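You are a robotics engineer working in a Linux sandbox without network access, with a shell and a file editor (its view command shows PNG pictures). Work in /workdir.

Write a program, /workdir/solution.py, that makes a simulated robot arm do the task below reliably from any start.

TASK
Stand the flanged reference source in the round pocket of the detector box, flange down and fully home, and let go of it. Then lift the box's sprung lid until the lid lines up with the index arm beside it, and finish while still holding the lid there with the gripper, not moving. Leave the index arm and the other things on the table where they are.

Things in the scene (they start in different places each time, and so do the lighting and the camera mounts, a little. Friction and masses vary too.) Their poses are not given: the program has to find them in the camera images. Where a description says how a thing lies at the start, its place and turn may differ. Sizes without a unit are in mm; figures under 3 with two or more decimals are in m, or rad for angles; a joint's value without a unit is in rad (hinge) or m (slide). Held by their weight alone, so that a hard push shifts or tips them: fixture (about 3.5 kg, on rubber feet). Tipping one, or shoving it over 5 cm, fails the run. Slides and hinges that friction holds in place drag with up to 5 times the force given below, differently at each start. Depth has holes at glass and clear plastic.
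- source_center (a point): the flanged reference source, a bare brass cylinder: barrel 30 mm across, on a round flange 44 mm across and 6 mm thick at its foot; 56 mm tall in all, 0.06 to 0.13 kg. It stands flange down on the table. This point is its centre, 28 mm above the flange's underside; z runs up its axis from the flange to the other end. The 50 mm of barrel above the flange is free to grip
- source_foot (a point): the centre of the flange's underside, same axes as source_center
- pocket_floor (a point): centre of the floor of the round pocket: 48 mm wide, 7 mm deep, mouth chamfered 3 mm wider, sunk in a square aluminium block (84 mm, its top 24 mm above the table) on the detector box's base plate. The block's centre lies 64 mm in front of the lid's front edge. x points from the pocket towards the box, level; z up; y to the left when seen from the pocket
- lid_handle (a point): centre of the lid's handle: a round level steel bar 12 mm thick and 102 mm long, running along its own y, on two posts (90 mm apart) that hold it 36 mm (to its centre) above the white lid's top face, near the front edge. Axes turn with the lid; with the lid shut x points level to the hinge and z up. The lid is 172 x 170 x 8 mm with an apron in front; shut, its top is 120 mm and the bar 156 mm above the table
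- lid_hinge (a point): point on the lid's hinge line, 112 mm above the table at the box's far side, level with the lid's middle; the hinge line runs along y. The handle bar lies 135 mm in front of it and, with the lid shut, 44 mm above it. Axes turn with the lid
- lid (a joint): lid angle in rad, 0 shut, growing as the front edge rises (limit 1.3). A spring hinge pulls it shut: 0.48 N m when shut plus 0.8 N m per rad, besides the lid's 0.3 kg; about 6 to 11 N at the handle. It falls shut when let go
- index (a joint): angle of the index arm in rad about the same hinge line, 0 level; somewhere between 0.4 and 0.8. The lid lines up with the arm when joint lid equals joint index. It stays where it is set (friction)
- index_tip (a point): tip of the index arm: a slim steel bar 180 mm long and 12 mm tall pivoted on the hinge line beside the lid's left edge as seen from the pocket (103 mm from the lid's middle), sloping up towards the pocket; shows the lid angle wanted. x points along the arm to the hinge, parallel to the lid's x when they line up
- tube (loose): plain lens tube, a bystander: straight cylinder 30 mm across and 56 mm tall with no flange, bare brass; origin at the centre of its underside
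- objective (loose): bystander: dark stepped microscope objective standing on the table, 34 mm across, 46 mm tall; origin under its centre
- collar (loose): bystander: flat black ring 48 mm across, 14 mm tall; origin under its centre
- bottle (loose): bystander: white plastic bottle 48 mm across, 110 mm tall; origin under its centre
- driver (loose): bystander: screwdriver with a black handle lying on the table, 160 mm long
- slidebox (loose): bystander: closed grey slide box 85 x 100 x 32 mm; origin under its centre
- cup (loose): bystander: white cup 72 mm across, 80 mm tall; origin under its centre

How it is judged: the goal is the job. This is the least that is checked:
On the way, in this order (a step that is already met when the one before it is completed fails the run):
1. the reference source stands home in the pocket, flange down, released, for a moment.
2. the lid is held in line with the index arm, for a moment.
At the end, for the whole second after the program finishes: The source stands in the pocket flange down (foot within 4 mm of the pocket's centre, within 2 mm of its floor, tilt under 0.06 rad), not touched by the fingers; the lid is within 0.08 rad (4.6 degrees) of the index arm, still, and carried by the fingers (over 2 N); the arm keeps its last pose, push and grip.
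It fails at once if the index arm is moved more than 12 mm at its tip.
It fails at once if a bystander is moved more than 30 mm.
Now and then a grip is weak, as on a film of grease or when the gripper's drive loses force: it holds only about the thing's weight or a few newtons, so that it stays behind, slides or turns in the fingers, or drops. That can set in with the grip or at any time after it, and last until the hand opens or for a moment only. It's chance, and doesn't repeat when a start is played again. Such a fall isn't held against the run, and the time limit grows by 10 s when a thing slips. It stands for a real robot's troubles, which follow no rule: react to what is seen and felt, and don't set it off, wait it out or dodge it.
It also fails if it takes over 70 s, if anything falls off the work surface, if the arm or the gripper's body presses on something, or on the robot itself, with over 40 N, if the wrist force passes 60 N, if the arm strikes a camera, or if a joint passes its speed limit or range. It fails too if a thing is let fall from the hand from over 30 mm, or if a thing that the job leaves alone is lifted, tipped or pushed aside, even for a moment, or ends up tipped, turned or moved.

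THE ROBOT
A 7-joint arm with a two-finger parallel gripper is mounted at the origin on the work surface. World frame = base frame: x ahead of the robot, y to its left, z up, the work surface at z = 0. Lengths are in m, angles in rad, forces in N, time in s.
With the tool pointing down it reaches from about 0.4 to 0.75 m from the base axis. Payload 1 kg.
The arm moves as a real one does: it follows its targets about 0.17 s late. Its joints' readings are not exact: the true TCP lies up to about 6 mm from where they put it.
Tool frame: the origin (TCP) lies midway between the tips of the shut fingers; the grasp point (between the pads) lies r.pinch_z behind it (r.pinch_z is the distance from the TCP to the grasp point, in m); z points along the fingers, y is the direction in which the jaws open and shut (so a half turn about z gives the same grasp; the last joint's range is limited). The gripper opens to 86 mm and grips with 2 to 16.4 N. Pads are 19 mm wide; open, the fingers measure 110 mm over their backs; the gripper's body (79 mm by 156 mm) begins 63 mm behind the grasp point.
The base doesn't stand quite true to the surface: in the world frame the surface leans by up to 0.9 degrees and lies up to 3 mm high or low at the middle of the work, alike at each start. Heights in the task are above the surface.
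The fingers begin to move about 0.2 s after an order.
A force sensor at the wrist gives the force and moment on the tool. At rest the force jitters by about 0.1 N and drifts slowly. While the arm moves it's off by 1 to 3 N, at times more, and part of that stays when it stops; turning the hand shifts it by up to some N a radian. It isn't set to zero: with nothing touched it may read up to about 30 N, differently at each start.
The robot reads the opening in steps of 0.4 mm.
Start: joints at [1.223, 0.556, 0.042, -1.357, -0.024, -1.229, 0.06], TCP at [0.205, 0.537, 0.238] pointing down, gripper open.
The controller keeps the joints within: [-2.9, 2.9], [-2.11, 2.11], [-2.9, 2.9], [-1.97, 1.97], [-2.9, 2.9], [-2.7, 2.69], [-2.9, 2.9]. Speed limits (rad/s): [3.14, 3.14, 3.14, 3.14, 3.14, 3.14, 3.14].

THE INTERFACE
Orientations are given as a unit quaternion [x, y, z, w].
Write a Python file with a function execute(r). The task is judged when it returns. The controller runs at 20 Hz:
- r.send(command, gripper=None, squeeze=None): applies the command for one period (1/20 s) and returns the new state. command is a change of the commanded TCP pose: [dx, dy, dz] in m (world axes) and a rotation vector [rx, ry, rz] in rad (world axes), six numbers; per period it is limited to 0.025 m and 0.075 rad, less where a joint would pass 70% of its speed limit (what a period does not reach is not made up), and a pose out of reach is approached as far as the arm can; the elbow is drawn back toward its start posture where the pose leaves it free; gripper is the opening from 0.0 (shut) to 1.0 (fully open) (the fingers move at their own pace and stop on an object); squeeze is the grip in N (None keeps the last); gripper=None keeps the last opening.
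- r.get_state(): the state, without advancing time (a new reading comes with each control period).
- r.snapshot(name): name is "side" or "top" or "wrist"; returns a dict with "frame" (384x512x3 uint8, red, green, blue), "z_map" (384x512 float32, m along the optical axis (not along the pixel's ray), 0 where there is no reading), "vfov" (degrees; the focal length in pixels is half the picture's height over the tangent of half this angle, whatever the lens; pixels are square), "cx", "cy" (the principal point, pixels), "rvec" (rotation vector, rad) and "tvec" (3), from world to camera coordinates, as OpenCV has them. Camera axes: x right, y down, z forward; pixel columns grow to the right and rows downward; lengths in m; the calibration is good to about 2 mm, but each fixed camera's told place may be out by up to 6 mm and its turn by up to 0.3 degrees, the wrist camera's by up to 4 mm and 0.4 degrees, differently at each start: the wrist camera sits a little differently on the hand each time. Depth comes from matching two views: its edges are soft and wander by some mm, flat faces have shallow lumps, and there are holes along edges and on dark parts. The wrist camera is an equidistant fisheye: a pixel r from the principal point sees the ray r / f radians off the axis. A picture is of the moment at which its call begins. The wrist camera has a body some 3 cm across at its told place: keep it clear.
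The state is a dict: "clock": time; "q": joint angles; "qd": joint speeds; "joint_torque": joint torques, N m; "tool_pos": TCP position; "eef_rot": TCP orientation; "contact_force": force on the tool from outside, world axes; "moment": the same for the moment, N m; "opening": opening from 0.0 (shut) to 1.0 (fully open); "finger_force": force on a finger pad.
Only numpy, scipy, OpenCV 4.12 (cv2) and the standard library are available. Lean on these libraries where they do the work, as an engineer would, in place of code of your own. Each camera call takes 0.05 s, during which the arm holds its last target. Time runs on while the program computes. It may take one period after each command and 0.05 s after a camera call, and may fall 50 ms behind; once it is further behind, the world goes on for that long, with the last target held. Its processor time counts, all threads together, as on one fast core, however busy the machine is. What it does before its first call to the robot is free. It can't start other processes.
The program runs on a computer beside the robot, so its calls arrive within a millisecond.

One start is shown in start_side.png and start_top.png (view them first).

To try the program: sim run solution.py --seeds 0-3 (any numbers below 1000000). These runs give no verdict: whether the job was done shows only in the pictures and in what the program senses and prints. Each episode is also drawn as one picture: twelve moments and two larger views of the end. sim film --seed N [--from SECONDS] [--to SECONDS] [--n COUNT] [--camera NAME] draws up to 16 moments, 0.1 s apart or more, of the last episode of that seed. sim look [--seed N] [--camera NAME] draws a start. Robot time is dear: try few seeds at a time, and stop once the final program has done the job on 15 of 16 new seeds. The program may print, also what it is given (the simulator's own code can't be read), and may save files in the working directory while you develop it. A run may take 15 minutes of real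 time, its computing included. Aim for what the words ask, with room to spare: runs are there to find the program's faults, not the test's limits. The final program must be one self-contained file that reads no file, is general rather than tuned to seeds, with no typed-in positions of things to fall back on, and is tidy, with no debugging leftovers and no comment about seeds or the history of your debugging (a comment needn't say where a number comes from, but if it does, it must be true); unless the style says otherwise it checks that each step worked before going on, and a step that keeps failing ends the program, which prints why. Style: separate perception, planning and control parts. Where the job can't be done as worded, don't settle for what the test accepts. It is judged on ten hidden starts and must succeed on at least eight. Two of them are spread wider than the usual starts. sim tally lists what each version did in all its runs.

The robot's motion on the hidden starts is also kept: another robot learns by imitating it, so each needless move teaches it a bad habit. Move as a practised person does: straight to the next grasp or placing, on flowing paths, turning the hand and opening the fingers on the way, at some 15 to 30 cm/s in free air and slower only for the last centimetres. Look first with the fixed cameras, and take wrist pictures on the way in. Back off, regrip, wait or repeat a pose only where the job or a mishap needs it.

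View /workdir/start_side.png

View /workdir/start_top.png

```bash
cd /workdir; ls -la; sim --help; sim run --help; sim look --help; sim film --help; nproc; python3 -c "import cv2,scipy,matplotlib;print(cv2.__version__)"
```

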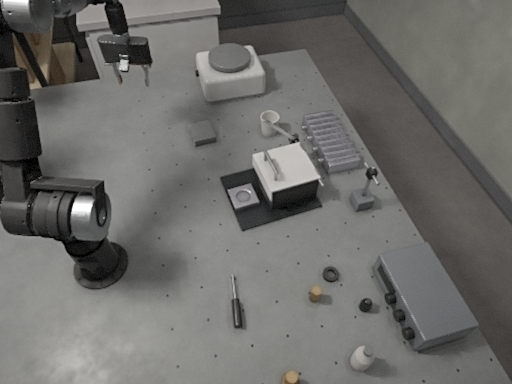

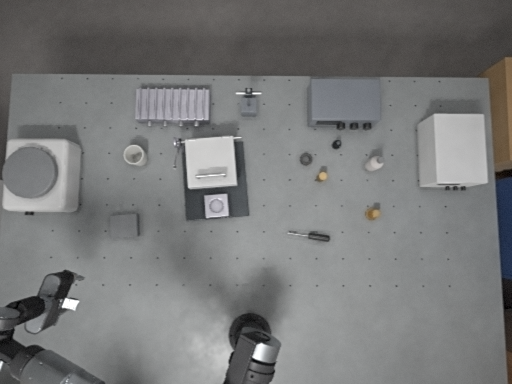

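```text
total 480
drwxr-xr-x  3 agent agent   4096 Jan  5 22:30 .
drwxr-xr-x 23 root  root    4096 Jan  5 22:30 ..
drwxr-xr-x  2 agent agent   4096 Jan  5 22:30 pics
-rw-r--r--  1 agent agent 248814 Jan  1  1970 start_side.png
-rw-r--r--  1 agent agent 227238 Jan  1  1970 start_top.png
usage: sim [-h] {run,look,film,tally} ...

positional arguments:
  {run,look,film,tally}

options:
  -h, --help            show this help message and exit
usage: sim run [-h] [--seeds SEEDS] [--film] program

positional arguments:
  program

options:
  -h, --help     show this help message and exit
  --seeds SEEDS
  --film
usage: sim look [-h] [--seed SEED] [--camera CAMERA]

options:
  -h, --help       show this help message and exit
  --seed SEED
  --camera CAMERA
usage: sim film [-h] [--seed SEED] [--from START] [--to STOP] [--n N]
                [--camera CAMERA]

options:
  -h, --help       show this help message and exit
  --seed SEED
  --from START
  --to STOP
  --n N
  --camera CAMERA
4
Traceback (most recent call last):
  File "<string>", line 1, in <module>
    import cv2,scipy,matplotlib;print(cv2.__version__)
    ^^^^^^^^^^^^^^^^^^^^^^^^^^^
ModuleNotFoundError: No module named 'matplotlib'
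```

```bash
cd /workdir; for s in 0 1 2 3 4 5 6 7; do sim look --seed $s; done; sim look --seed 0 --camera wrist; ls pics; sim tally
```

```text
picture: /workdir/pics/look_1.png
picture: /workdir/pics/look_2.png
picture: /workdir/pics/look_3.png
picture: /workdir/pics/look_4.png
picture: /workdir/pics/look_5.png
picture: /workdir/pics/look_6.png
picture: /workdir/pics/look_7.png
picture: /workdir/pics/look_8.png
picture: /workdir/pics/look_9.png
look_1.png
look_2.png
look_3.png
look_4.png
look_5.png
look_6.png
look_7.png
look_8.png
look_9.png
no runs yet
```

```bash
cd /workdir; python3 -c "
import cv2,numpy as np
I=[cv2.imread(f'pics/look_{i}.png') for i in range(1,10)]
print([i.shape for i in I])
cv2.imwrite('m.png',np.vstack([np.hstack(I[i:i+2]) for i in range(0,8,2)]))"
```

View /workdir/m.png

View /workdir/pics/look_9.png

```text
[(384, 512, 3), (384, 512, 3), (384, 512, 3), (384, 512, 3), (384, 512, 3), (384, 512, 3), (384, 512, 3), (384, 512, 3), (384, 512, 3)]
```

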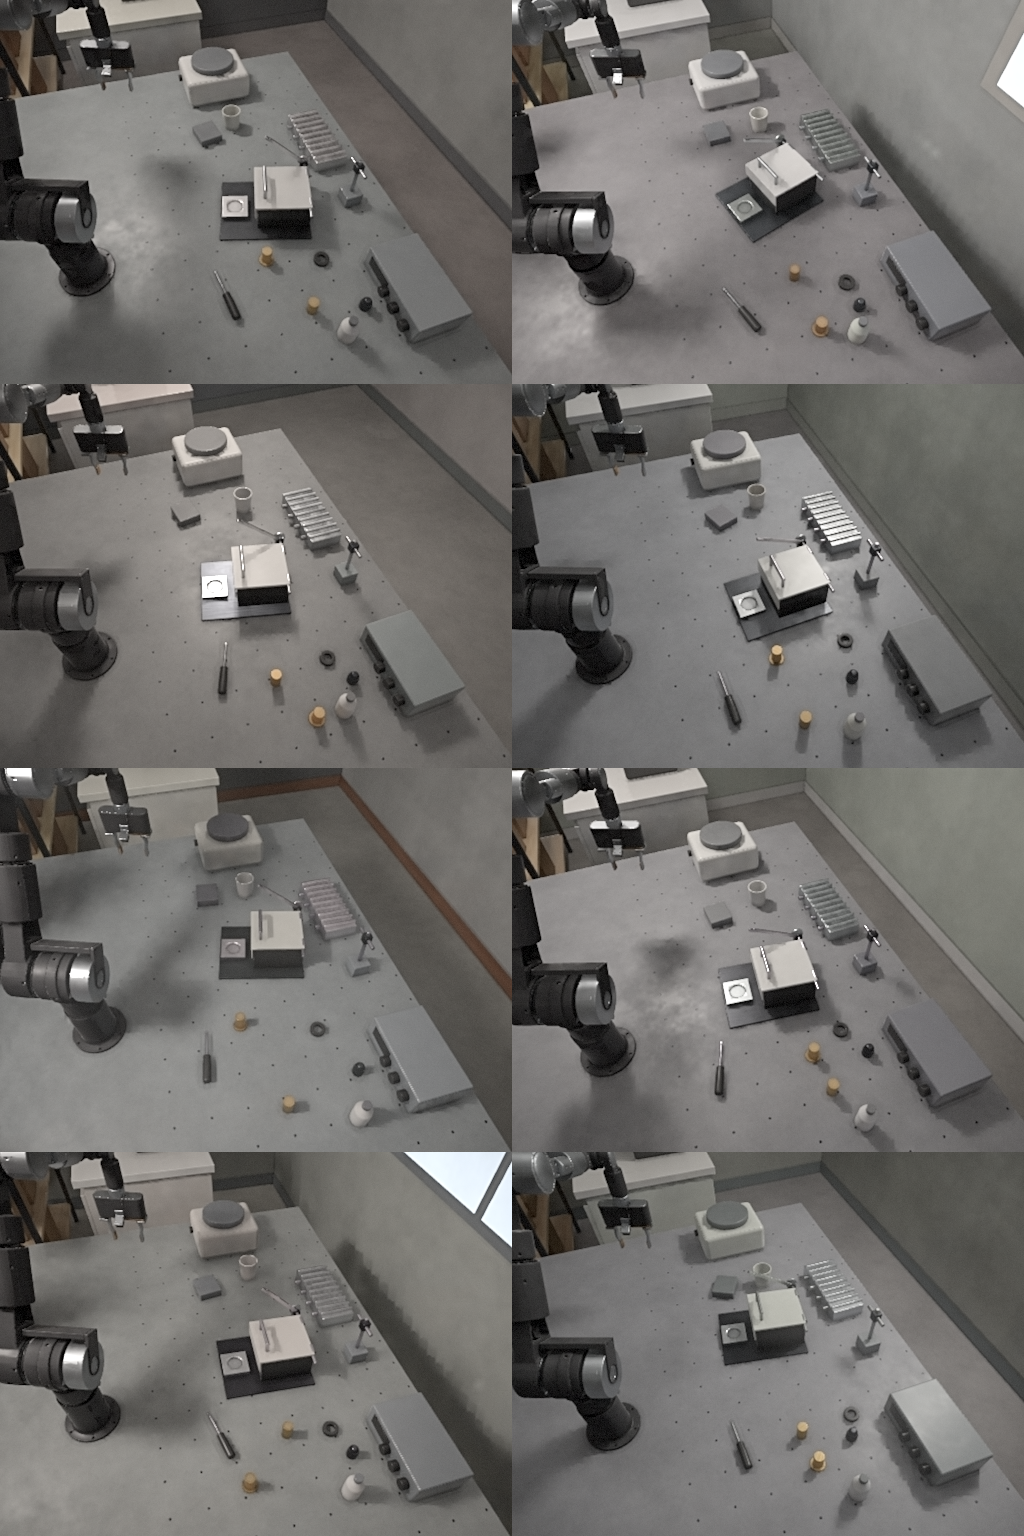

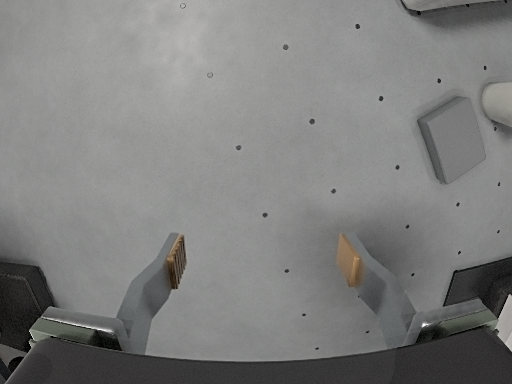

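```bash
cd /workdir; mkdir -p dev; cat > dev/probe.py <<'E'
import pickle,time,numpy as np
def execute(r):
    d={n:r.snapshot(n) for n in ("top","side","wrist")}
    d['state']=r.get_state(); print(d['state'], r.pinch_z, [a for a in dir(r) if a[0]!='_'])
    for n in ("top","side","wrist"): print(n,{k:v for k,v in d[n].items() if k not in('frame','z_map')})
    f=f'/workdir/dev/p_{int(d["top"]["frame"].sum())}.pkl'; print(f)
    pickle.dump(d,open(f,'wb'))
E
sim run dev/probe.py --seeds 0-7; ls dev
```

```text
seed 0: ran (1.45 s)
  peaks (forces smoothed over 0.04 s; joint_speed as a share of its limit): {'wrist_N': 1.54, 'joint_speed': 0.01}
  printed:
    {'clock': 0.15, 'q': array([ 1.22245414,  0.56598137,  0.04354949, -1.3655541 , -0.02158108,
           -1.22924278,  0.06030853]), 'qd': array([-0.00331623,  0.02702742,  0.0069233 , -0.02731193,  0.00992617,
           -0.00406871,  0.00103677]), 'joint_torque': array([  0.17131979, -29.66375428,  -1.55677244,   8.90712725,
            -0.5808632 ,   0.07538528,   0.0588904 ]), 'tool_pos': array([0.20265598, 0.53370027, 0.22965834]), 'eef_rot': array([ 0.82344559,  0.56731638, -0.008319  ,  0.00450361]), 'contact_force': array([  6.36094559,  12.46956909, -19.23703891]), 'moment': array([ 0.32079467, -0.39253731, -0.12390559]), 'finger_force': 0.0, 'opening': 0.9988543371522095} 0.0115 ['Unreachable', 'get_state', 'pinch_z', 'send', 'snapshot']
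    top {'vfov': 59.253209446933205, 'cx': 251.8532224631446, 'cy': 195.54389690563173, 'rvec': array([ 2.16028899, -2.17468476,  0.14065645]), 'tvec': array([0.00628718, 0.53429554, 1.23521078])}
    side {'vfov': 52.66235046786991, 'cx': 255.92368408822796, 'cy': 195.8862146371049, 'rvec': array([ 2.44516451, -0.38533971,  0.15291629]), 'tvec': array([-0.49461465,  0.2232041 ,  1.14821264])}
    wrist {'vfov': 65.70646984690485, 'cx': 252.1290855162452, 'cy': 185.3514595038624, 'rvec': array([-2.78321023,  0.51143476,  0.08284444]), 'tvec': array([0.00367055, 0.50290217, 0.55908694])}
    /workdir/dev/p_77662601.pkl
seed 1: ran (1.45 s)
  peaks (forces smoothed over 0.04 s; joint_speed as a share of its limit): {'wrist_N': 1.54, 'joint_speed': 0.01}
  printed:
    {'clock': 0.15, 'q': array([ 1.2224662 ,  0.56595827,  0.04354673, -1.3655619 , -0.02158327,
           -1.2292604 ,  0.06032138]), 'qd': array([-0.00250075,  0.02785645,  0.00739488, -0.02456874,  0.00828098,
           -0.00102711,  0.00022448]), 'joint_torque': array([ 2.50949253e-01, -2.95719757e+01, -1.57268109e+00,  9.06590868e+00,
           -6.12392378e-01, -3.96694914e-02, -1.62539656e-02]), 'tool_pos': array([0.2026491 , 0.53369461, 0.22966935]), 'eef_rot': array([ 0.82344619,  0.56731549, -0.0083185 ,  0.00450622]), 'contact_force': array([  1.65387527, -10.78369286,  -4.16931435]), 'moment': array([-0.12638287,  0.0371157 , -0.141016  ]), 'finger_force': 0.0, 'opening': 0.9988543371522095} 0.0115 ['Unreachable', 'get_state', 'pinch_z', 'send', 'snapshot']
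    top {'vfov': 59.253209446933205, 'cx': 251.8532224631446, 'cy': 195.54389690563173, 'rvec': array([ 2.13916453, -2.1815053 ,  0.1456731 ]), 'tvec': array([0.02819723, 0.53054215, 1.25313072])}
    side {'vfov': 52.66235046786991, 'cx': 255.92368408822796, 'cy': 195.8862146371049, 'rvec': array([ 2.44739604, -0.42940634,  0.13592411]), 'tvec': array([-0.48093096,  0.24738163,  1.15370039])}
    wrist {'vfov': 65.70646984690485, 'cx': 252.1290855162452, 'cy': 185.3514595038624, 'rvec': array([-2.78321023,  0.51143476,  0.08284444]), 'tvec': array([0.00366677, 0.50290253, 0.55908394])}
    /workdir/dev/p_80491402.pkl
seed 2: ran (1.45 s)
  peaks (forces smoothed over 0.04 s; joint_speed as a share of its limit): {'wrist_N': 1.54, 'joint_speed': 0.01}
  printed:
    {'clock': 0.15, 'q': array([ 1.22247477,  0.56595979,  0.04353905, -1.36557153, -0.0215739 ,
           -1.22924578,  0.06028134]), 'qd': array([-0.00181009,  0.02842916,  0.00758842, -0.02594568,  0.009392  ,
           -0.00373709,  0.0004377 ]), 'joint_torque': array([  0.2370859 , -29.65039982,  -1.62723185,   8.97818243,
            -0.58831992,  -0.03712139,   0.08581427]), 'tool_pos': array([0.20264531, 0.53369535, 0.22966531]), 'eef_rot': array([ 0.82343512,  0.56733158, -0.00831878,  0.00450315]), 'contact_force': array([ -0.60250744,  -4.21678853, -16.62861643]), 'moment': array([ 0.16607477,  0.23383771, -0.06305796]), 'finger_force': 0.0, 'opening': 0.9988543371522095} 0.0115 ['Unreachable', 'get_state', 'pinch_z', 'send', 'snapshot']
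    top {'vfov': 59.253209446933205, 'cx': 251.8532224631446, 'cy': 195.54389690563173, 'rvec': array([ 2.19378493, -2.15764318,  0.17145568]), 'tvec': array([-0.00690965,  0.53727545,  1.25992553])}
    side {'vfov': 52.66235046786991, 'cx': 255.92368408822796, 'cy': 195.8862146371049, 'rvec': array([ 2.47095266, -0.42068116,  0.16563292]), 'tvec': array([-0.50444918,  0.23191274,  1.16363198])}
    wrist {'vfov': 65.70646984690485, 'cx': 252.1290855162452, 'cy': 185.3514595038624, 'rvec': array([-2.78321023,  0.51143476,  0.08284444]), 'tvec': array([0.00366058, 0.50290822, 0.55908274])}
    /workdir/dev/p_65400949.pkl
seed 3: ran (1.45 s)
  peaks (forces smoothed over 0.04 s; joint_speed as a share of its limit): {'wrist_N': 1.54, 'joint_speed': 0.01}
  printed:
    {'clock': 0.15, 'q': array([ 1.22250321,  0.5659647 ,  0.04356204, -1.36556345, -0.02158667,
           -1.22925996,  0.0602908 ]), 'qd': array([-1.65843337e-03,  2.76455309e-02,  8.70158940e-03, -2.51948507e-02,
            8.88267373e-03, -3.85561008e-03,  6.89936720e-05]), 'joint_torque': array([  0.21997637, -29.73769095,  -1.66053271,   8.93119135,
            -0.53052899,   0.03850553,   0.06894103]), 'tool_pos': array([0.20262313, 0.53370495, 0.22966447]), 'eef_rot': array([ 0.82342296,  0.56734914, -0.00832292,  0.00450642]), 'contact_force': array([5.49907679, 0.05092211, 1.52822269]), 'moment': array([ 0.00474532, -0.07898441, -0.03589521]), 'finger_force': 0.0, 'opening': 0.9988543371522095} 0.0115 ['Unreachable', 'get_state', 'pinch_z', 'send', 'snapshot']
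    top {'vfov': 59.253209446933205, 'cx': 251.8532224631446, 'cy': 195.54389690563173, 'rvec': array([ 2.20112016, -2.14999673,  0.10075233]), 'tvec': array([0.01799698, 0.5123327 , 1.27482078])}
    side {'vfov': 52.66235046786991, 'cx': 255.92368408822796, 'cy': 195.8862146371049, 'rvec': array([ 2.45367303, -0.40904921,  0.16460412]), 'tvec': array([-0.48222109,  0.22924897,  1.13400004])}
    wrist {'vfov': 65.70646984690485, 'cx': 252.1290855162452, 'cy': 185.3514595038624, 'rvec': array([-2.78321023,  0.51143476,  0.08284444]), 'tvec': array([0.00366757, 0.50290331, 0.55908522])}
    /workdir/dev/p_72254494.pkl
seed 4: ran (1.45 s)
  peaks (forces smoothed over 0.04 s; joint_speed as a share of its limit): {'wrist_N': 1.54, 'joint_speed': 0.01}
  printed:
    {'clock': 0.15, 'q': array([ 1.22250318,  0.56595312,  0.04357835, -1.36554407, -0.02159181,
           -1.22925217,  0.06027947]), 'qd': array([-0.00239785,  0.02764206,  0.0074187 , -0.02665367,  0.00815664,
           -0.00439993, -0.00078582]), 'joint_torque': array([ 2.91001341e-01, -2.96038179e+01, -1.64660304e+00,  9.07559251e+00,
           -6.42086528e-01,  1.30991833e-02, -6.42265771e-02]), 'tool_pos': array([0.2026209 , 0.53371954, 0.22967663]), 'eef_rot': array([ 0.82341559,  0.56736015, -0.0083085 ,  0.00449309]), 'contact_force': array([-13.39067147,  -1.23133088,  -2.87415265]), 'moment': array([ 0.03042304,  0.42446075, -0.16925352]), 'finger_force': 0.0, 'opening': 0.9988543371522095} 0.0115 ['Unreachable', 'get_state', 'pinch_z', 'send', 'snapshot']
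    top {'vfov': 59.253209446933205, 'cx': 251.8532224631446, 'cy': 195.54389690563173, 'rvec': array([ 2.16557116, -2.14016112,  0.13395091]), 'tvec': array([0.01779446, 0.53615942, 1.25468512])}
    side {'vfov': 52.66235046786991, 'cx': 255.92368408822796, 'cy': 195.8862146371049, 'rvec': array([ 2.46689044, -0.32363731,  0.12165514]), 'tvec': array([-0.47763127,  0.19938201,  1.19682364])}
    wrist {'vfov': 65.70646984690485, 'cx': 252.1290855162452, 'cy': 185.3514595038624, 'rvec': array([-2.78321023,  0.51143476,  0.08284444]), 'tvec': array([0.00366723, 0.50290113, 0.55908331])}
    /workdir/dev/p_72427518.pkl
seed 5: ran (1.45 s)
  peaks (forces smoothed over 0.04 s; joint_speed as a share of its limit): {'wrist_N': 1.54, 'joint_speed': 0.01}
  printed:
    {'clock': 0.15, 'q': array([ 1.22248754,  0.56599269,  0.04355023, -1.36556706, -0.02158636,
           -1.22927153,  0.06030535]), 'qd': array([-0.00191618,  0.02795808,  0.00780453, -0.02801123,  0.00936852,
           -0.00347178, -0.00093109]), 'joint_torque': array([ 2.22097067e-01, -2.96125944e+01, -1.57214778e+00,  8.95864766e+00,
           -6.18677837e-01, -6.82811544e-02,  1.91733526e-03]), 'tool_pos': array([0.20263464, 0.53369251, 0.22964803]), 'eef_rot': array([ 0.82343423,  0.56733244, -0.00833858,  0.00452162]), 'contact_force': array([  3.16357275, -14.50845927,  -1.67375192]), 'moment': array([-0.83731247, -0.29091868,  0.61754849]), 'finger_force': 0.0, 'opening': 0.9988543371522095} 0.0115 ['Unreachable', 'get_state', 'pinch_z', 'send', 'snapshot']
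    top {'vfov': 59.253209446933205, 'cx': 251.8532224631446, 'cy': 195.54389690563173, 'rvec': array([ 2.16105264, -2.19314463,  0.15334235]), 'tvec': array([0.01229734, 0.5221542 , 1.25086262])}
    side {'vfov': 52.66235046786991, 'cx': 255.92368408822796, 'cy': 195.8862146371049, 'rvec': array([ 2.43404368, -0.43997586,  0.14452505]), 'tvec': array([-0.47315272,  0.26104022,  1.15656887])}
    wrist {'vfov': 65.70646984690485, 'cx': 252.1290855162452, 'cy': 185.3514595038624, 'rvec': array([-2.78321023,  0.51143476,  0.08284444]), 'tvec': array([0.00366294, 0.50290797, 0.55908461])}
    /workdir/dev/p_68077262.pkl
seed 6: ran (1.45 s)
  peaks (forces smoothed over 0.04 s; joint_speed as a share of its limit): {'wrist_N': 1.54, 'joint_speed': 0.01}
  printed:
    {'clock': 0.15, 'q': array([ 1.22248891,  0.56597073,  0.04357188, -1.36558552, -0.02157649,
           -1.22927663,  0.0602991 ]), 'qd': array([-0.00159448,  0.02842212,  0.00514466, -0.02741902,  0.00849528,
           -0.00434716,  0.00085807]), 'joint_torque': array([ 1.93851108e-01, -2.95680815e+01, -1.55406005e+00,  9.06983028e+00,
           -6.01399031e-01, -2.05959837e-02, -6.57879517e-02]), 'tool_pos': array([0.20261873, 0.53369106, 0.22965302]), 'eef_rot': array([ 0.82342767,  0.56734192, -0.00834514,  0.00451412]), 'contact_force': array([-6.35190414, 15.9210508 ,  2.95528762]), 'moment': array([0.41378323, 0.13904478, 0.08882657]), 'finger_force': 0.0, 'opening': 0.9988543371522095} 0.0115 ['Unreachable', 'get_state', 'pinch_z', 'send', 'snapshot']
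    top {'vfov': 59.253209446933205, 'cx': 251.8532224631446, 'cy': 195.54389690563173, 'rvec': array([ 2.19062268, -2.16159154,  0.12323928]), 'tvec': array([-0.00657069,  0.53506051,  1.25633166])}
    side {'vfov': 52.66235046786991, 'cx': 255.92368408822796, 'cy': 195.8862146371049, 'rvec': array([ 2.45285706, -0.33264459,  0.15741148]), 'tvec': array([-0.49162727,  0.21341686,  1.16299852])}
    wrist {'vfov': 65.70646984690485, 'cx': 252.1290855162452, 'cy': 185.3514595038624, 'rvec': array([-2.78321023,  0.51143476,  0.08284444]), 'tvec': array([0.00366726, 0.50290226, 0.55908416])}
    /workdir/dev/p_67776458.pkl
seed 7: ran (1.45 s)
  peaks (forces smoothed over 0.04 s; joint_speed as a share of its limit): {'wrist_N': 1.54, 'joint_speed': 0.01}
  printed:
    {'clock': 0.15, 'q': array([ 1.22249072,  0.56596703,  0.04354793, -1.36556641, -0.02157834,
           -1.22922148,  0.06030467]), 'qd': array([-0.00187837,  0.02808112,  0.00690203, -0.02672065,  0.00953259,
           -0.00266165,  0.001866  ]), 'joint_torque': array([  0.18976691, -29.69850442,  -1.7179065 ,   8.94105524,
            -0.5371565 ,  -0.0566026 ,   0.0391829 ]), 'tool_pos': array([0.2026369 , 0.53370944, 0.22966239]), 'eef_rot': array([ 0.82343477,  0.56733226, -0.00831011,  0.0044961 ]), 'contact_force': array([  3.84430256, -11.22479039,   1.92131811]), 'moment': array([-0.227609  , -0.07452477,  0.01571945]), 'finger_force': 0.0, 'opening': 0.9988543371522095} 0.0115 ['Unreachable', 'get_state', 'pinch_z', 'send', 'snapshot']
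    top {'vfov': 59.253209446933205, 'cx': 251.8532224631446, 'cy': 195.54389690563173, 'rvec': array([ 2.18442967, -2.12062109,  0.13453522]), 'tvec': array([0.01304557, 0.53035968, 1.23570974])}
    side {'vfov': 52.66235046786991, 'cx': 255.92368408822796, 'cy': 195.8862146371049, 'rvec': array([ 2.44300641, -0.41503735,  0.13134103]), 'tvec': array([-0.46326709,  0.23603655,  1.17494208])}
    wrist {'vfov': 65.70646984690485, 'cx': 252.1290855162452, 'cy': 185.3514595038624, 'rvec': array([-2.78321023,  0.51143476,  0.08284444]), 'tvec': array([0.00366483, 0.5028997 , 0.55908016])}
    /workdir/dev/p_74517587.pkl
8 run
p_65400949.pkl
p_67776458.pkl
p_68077262.pkl
p_72254494.pkl
p_72427518.pkl
p_74517587.pkl
p_77662601.pkl
p_80491402.pkl
probe.py
```

```bash
cd /workdir/dev; i=0; for n in 77662601 80491402 65400949 72254494 72427518 68077262 67776458 74517587; do mv p_$n.pkl s$i.pkl; i=$((i+1)); done
cat > u.py <<'E'
import pickle,numpy as np,cv2
from scipy.spatial.transform import Rotation as Rot
np.set_printoptions(precision=4,suppress=True,linewidth=160)
def cloud(s,fish=False):
    f=192/np.tan(np.radians(s['vfov'])/2); v,u=np.mgrid[:384,:512]
    x=(u-s['cx'])/f;y=(v-s['cy'])/f
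    if fish:
        t=np.hypot(x,y)+1e-9;k=np.tan(t)/t;x=x*k;y=y*k
    z=s['z_map'];R=cv2.Rodrigues(s['rvec'])[0]
    return (np.dstack([x*z,y*z,z])-s['tvec'])@R
def hm(s,fish=False,lo=-.02,hi=.25):
    P=cloud(s,fish);h=cv2.applyColorMap(np.clip((P[...,2]-lo)/(hi-lo)*255,0,255).astype('u1'),cv2.COLORMAP_TURBO);h[s['z_map']==0]=0;return h
E
python3 -c "
from u import *
d=pickle.load(open('s0.pkl','rb'))
o=[]
for n,(x,y) in (('top',(140,80)),('side',(170,120))):
  s=d[n];o.append(cv2.resize(np.hstack([s['frame'][y:y+230,x:x+260,::-1],hm(s)[y:y+230,x:x+260]]),None,fx=3,fy=3,interpolation=0))
  print(-cv2.Rodrigues(s['rvec'])[0].T@s['tvec'])
cv2.imwrite('../m.png',np.vstack(o))
s=d['wrist'];R=cv2.Rodrigues(s['rvec'])[0];T=Rot.from_quat(d['state']['eef_rot']).as_matrix()
print(T,T.T@(-R.T@s['tvec']-d['state']['tool_pos']),T.T@R.T)
for i in range(8):
 d=pickle.load(open(f's{i}.pkl','rb'))
 for n in ('top','side','wrist'):
  P=cloud(d[n],n=='wrist').reshape(-1,3);P=P[(abs(P[:,2])<.02)&(P[:,0]>.1)&(P[:,0]<.8)&(abs(P[:,1])<.6)]
  for k in range(4):
   A=np.c_[P[:,:2]-[.5,0],np.ones(len(P))];c=np.linalg.lstsq(A,P[:,2],rcond=None)[0];e=P[:,2]-A@c;P=P[abs(e)<2.5*e.std()]
  print(i,n,c,e.std())
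"
```

View /workdir/m.png

```text
[0.3872 0.0198 1.2888]
[ 0.2881 -0.6636  1.0438]
[[ 0.3562  0.9344 -0.0086]
 [ 0.9342 -0.3563 -0.0169]
 [-0.0188 -0.002  -0.9998]] [ 0.0781 -0.0033 -0.147 ] [[ 0.0006 -0.9562 -0.2928]
 [ 1.      0.0003  0.0012]
 [-0.0011 -0.2928  0.9562]]
0 top [ 0.007  -0.0092  0.0076] 0.003332417202903284
0 side [ 0.0013 -0.0078 -0.0009] 0.003081251981250487
0 wrist [ 0.0039 -0.0041  0.0052] 0.0008104574760299732
1 top [ 0.0051 -0.0057 -0.0075] 0.003615392752299363
1 side [ 0.0063 -0.01    0.0024] 0.0033263557128456853
1 wrist [ 0.0074 -0.0061  0.0031] 0.000832599950265983
2 top [ 0.0086 -0.0099  0.0106] 0.003419557098180173
2 side [ 0.0113 -0.0084  0.0028] 0.003207204203074389
2 wrist [ 0.0126 -0.0059  0.0022] 0.0008274388364349599
3 top [ 0.0041 -0.0119  0.0121] 0.0031178736591803272
3 side [ 0.0067 -0.0149 -0.0024] 0.0031471530144031915
3 wrist [ 0.006  -0.0055  0.0038] 0.0008134304107246907
4 top [ 0.005  -0.0107 -0.0022] 0.0037144501679418807
4 side [ 0.0044 -0.0077 -0.0038] 0.0031633429561716605
4 wrist [ 0.0075 -0.0062 -0.0002] 0.0008555155863905042
5 top [ 0.0046 -0.0106 -0.002 ] 0.0035077984364042304
5 side [ 0.0082 -0.0072  0.0116] 0.0030462104097363682
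5 wrist [ 0.0105 -0.005  -0.0017] 0.0008254095681014564
6 top [ 0.0075 -0.0156  0.0015] 0.0035376049834808165
6 side [ 0.0104 -0.011   0.0064] 0.003223877294512584
6 wrist [ 0.0069 -0.0059  0.0033] 0.0008200344275260055
7 top [ 0.0107 -0.0109  0.0007] 0.0034648746090574847
7 side [ 0.0071 -0.01    0.0087] 0.003077042725395887
7 wrist [ 0.0094 -0.009   0.0029] 0.0008471611891796797
```

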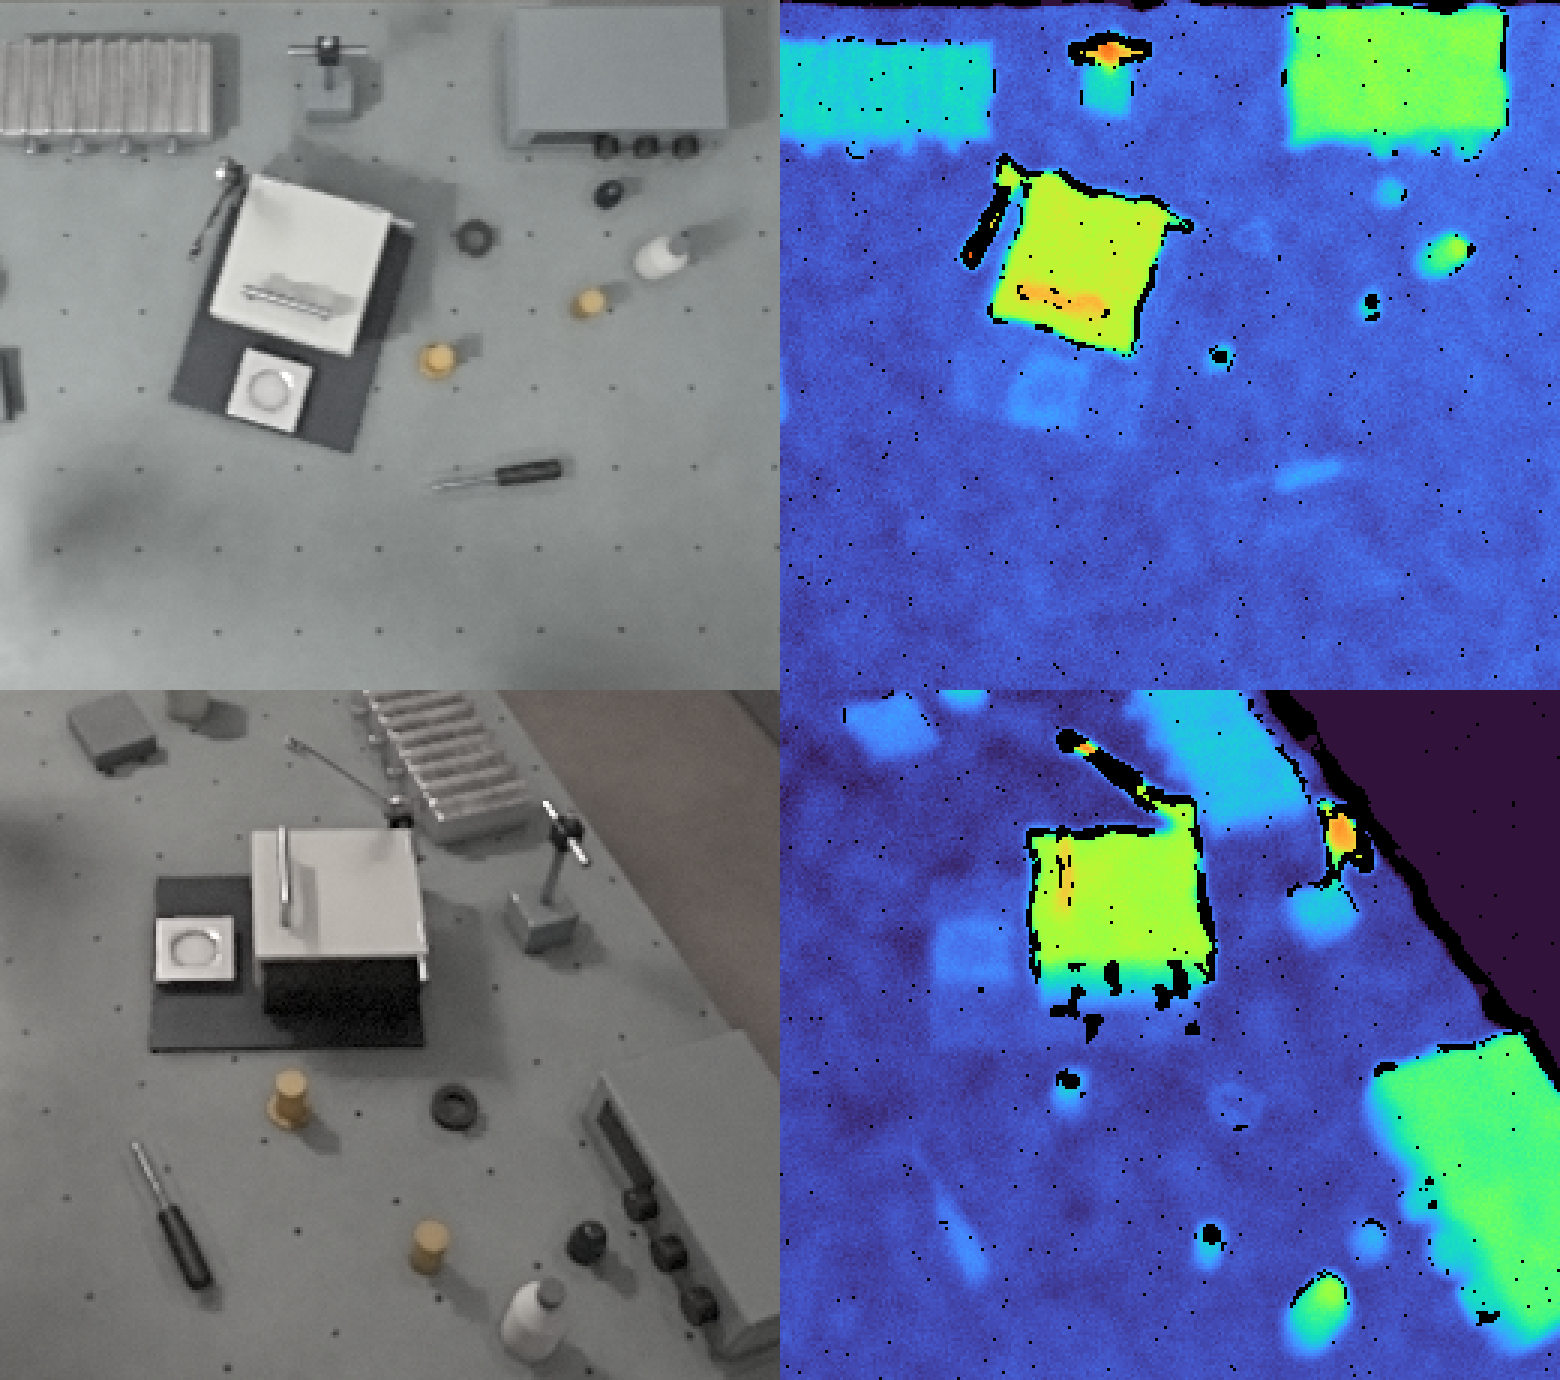

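```bash
cd /workdir/dev; python3 -c "
from u import *
o=[]
for i in range(8):
 d=pickle.load(open(f's{i}.pkl','rb'))
 s=d['side'];a=np.hstack([s['frame'][110:250,190:340,::-1],hm(s)[110:250,190:340],d['top']['frame'][110:250,150:310,::-1]]);o.append(cv2.resize(a,None,fx=2,fy=2,interpolation=2))
 for n in('top','side'):
  s=d[n];h=cv2.cvtColor(s['frame'],cv2.COLOR_RGB2HSV);m=cv2.inRange(h,(8,70,40),(30,255,255));k,l,st,c=cv2.connectedComponentsWithStats(m);P=cloud(s)
  print(i,n,[(int(st[j,4]),np.round(np.median(P[(l==j)&(s['z_map']>0)],0),3).tolist(),np.median(h[l==j],0).tolist()) for j in range(1,k) if 25<st[j,4]<700])
cv2.imwrite('../m.png',np.vstack([np.hstack(o[i:i+2]) for i in range(0,8,2)]))
" 2>/dev/null
```

View /workdir/m.png

```text
0 top [(48, [0.581, -0.303, 0.044], [20.0, 86.0, 183.5]), (91, [0.513, -0.12, 0.033], [20.0, 94.0, 174.0])]
0 side [(460, [-0.366, 1.807, -0.464], [13.0, 114.0, 57.0]), (87, [-0.358, 1.306, -0.193], [13.0, 86.0, 66.0]), (173, [0.508, -0.132, 0.018], [17.0, 95.0, 108.0]), (136, [0.573, -0.32, 0.034], [18.0, 87.0, 111.5])]
1 top [(98, [0.525, -0.331, 0.021], [17.0, 94.0, 152.0]), (46, [0.518, -0.167, 0.031], [18.0, 80.0, 195.5])]
1 side [(39, [-0.335, 1.293, -0.057], [13.0, 81.0, 83.0]), (54, [-0.316, 1.241, -0.133], [14.0, 80.0, 82.0]), (107, [0.521, -0.193, 0.033], [15.0, 86.0, 93.0]), (228, [0.527, -0.362, 0.027], [15.0, 86.0, 126.5])]
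2 top [(116, [0.563, -0.388, 0.034], [17.0, 102.0, 128.0]), (58, [0.499, -0.256, 0.045], [18.0, 86.0, 151.0]), (215, [-0.093, -1.0, -0.024], [13.0, 134.0, 61.0])]
2 side [(483, [-0.34, 1.629, -0.224], [16.0, 76.0, 144.0]), (563, [-0.351, 1.815, -0.485], [14.0, 98.0, 68.0]), (149, [0.498, -0.265, 0.036], [16.0, 90.0, 139.0]), (270, [0.562, -0.401, 0.023], [16.0, 93.0, 128.0])]
3 top [(81, [0.473, -0.158, 0.038], [19.0, 91.0, 140.0]), (43, [0.479, -0.358, 0.051], [19.0, 81.0, 146.0])]
3 side [(161, [0.476, -0.17, 0.02], [17.0, 98.0, 99.0]), (121, [0.478, -0.373, 0.042], [18.0, 85.0, 169.0])]
4 top [(52, [0.478, -0.372, 0.036], [20.0, 83.0, 181.5]), (88, [0.418, -0.096, 0.016], [20.0, 96.0, 186.0])]
4 side [(75, [-0.291, 2.511, -0.71], [11.0, 87.0, 50.0]), (72, [-0.363, 1.317, -0.054], [14.0, 81.5, 58.0]), (80, [-0.369, 1.319, -0.202], [14.0, 83.0, 63.0]), (127, [0.416, -0.104, 0.013], [17.0, 87.0, 120.0]), (87, [0.476, -0.386, 0.047], [18.0, 78.0, 165.0])]
5 top [(101, [0.553, -0.222, 0.025], [19.0, 97.0, 140.0]), (47, [0.555, -0.332, 0.042], [20.0, 84.0, 150.0])]
5 side [(554, [-0.349, 1.645, -0.198], [15.0, 79.0, 102.5]), (455, [-0.362, 1.795, -0.461], [15.0, 106.0, 60.0]), (194, [0.552, -0.237, 0.029], [17.0, 92.5, 111.0]), (131, [0.554, -0.351, 0.05], [17.0, 85.0, 147.0])]
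6 top [(32, [0.54, -0.199, 0.048], [20.0, 77.5, 196.0]), (87, [0.401, -0.314, 0.035], [20.0, 88.0, 153.0]), (81, [-0.115, -1.004, -0.045], [13.0, 119.0, 70.0])]
6 side [(72, [-0.303, 1.224, -0.009], [14.0, 80.0, 63.0]), (86, [-0.339, 1.304, -0.208], [14.0, 83.0, 61.0]), (114, [0.54, -0.212, 0.045], [18.0, 82.0, 107.0]), (224, [0.399, -0.328, 0.031], [17.0, 89.0, 118.0])]
7 top [(97, [0.525, -0.31, 0.024], [19.0, 98.0, 147.0]), (40, [0.516, -0.216, 0.046], [20.0, 80.0, 170.0])]
7 side [(101, [0.512, -0.229, 0.047], [19.0, 80.0, 120.0]), (180, [0.519, -0.325, 0.033], [18.0, 88.5, 120.0])]
```

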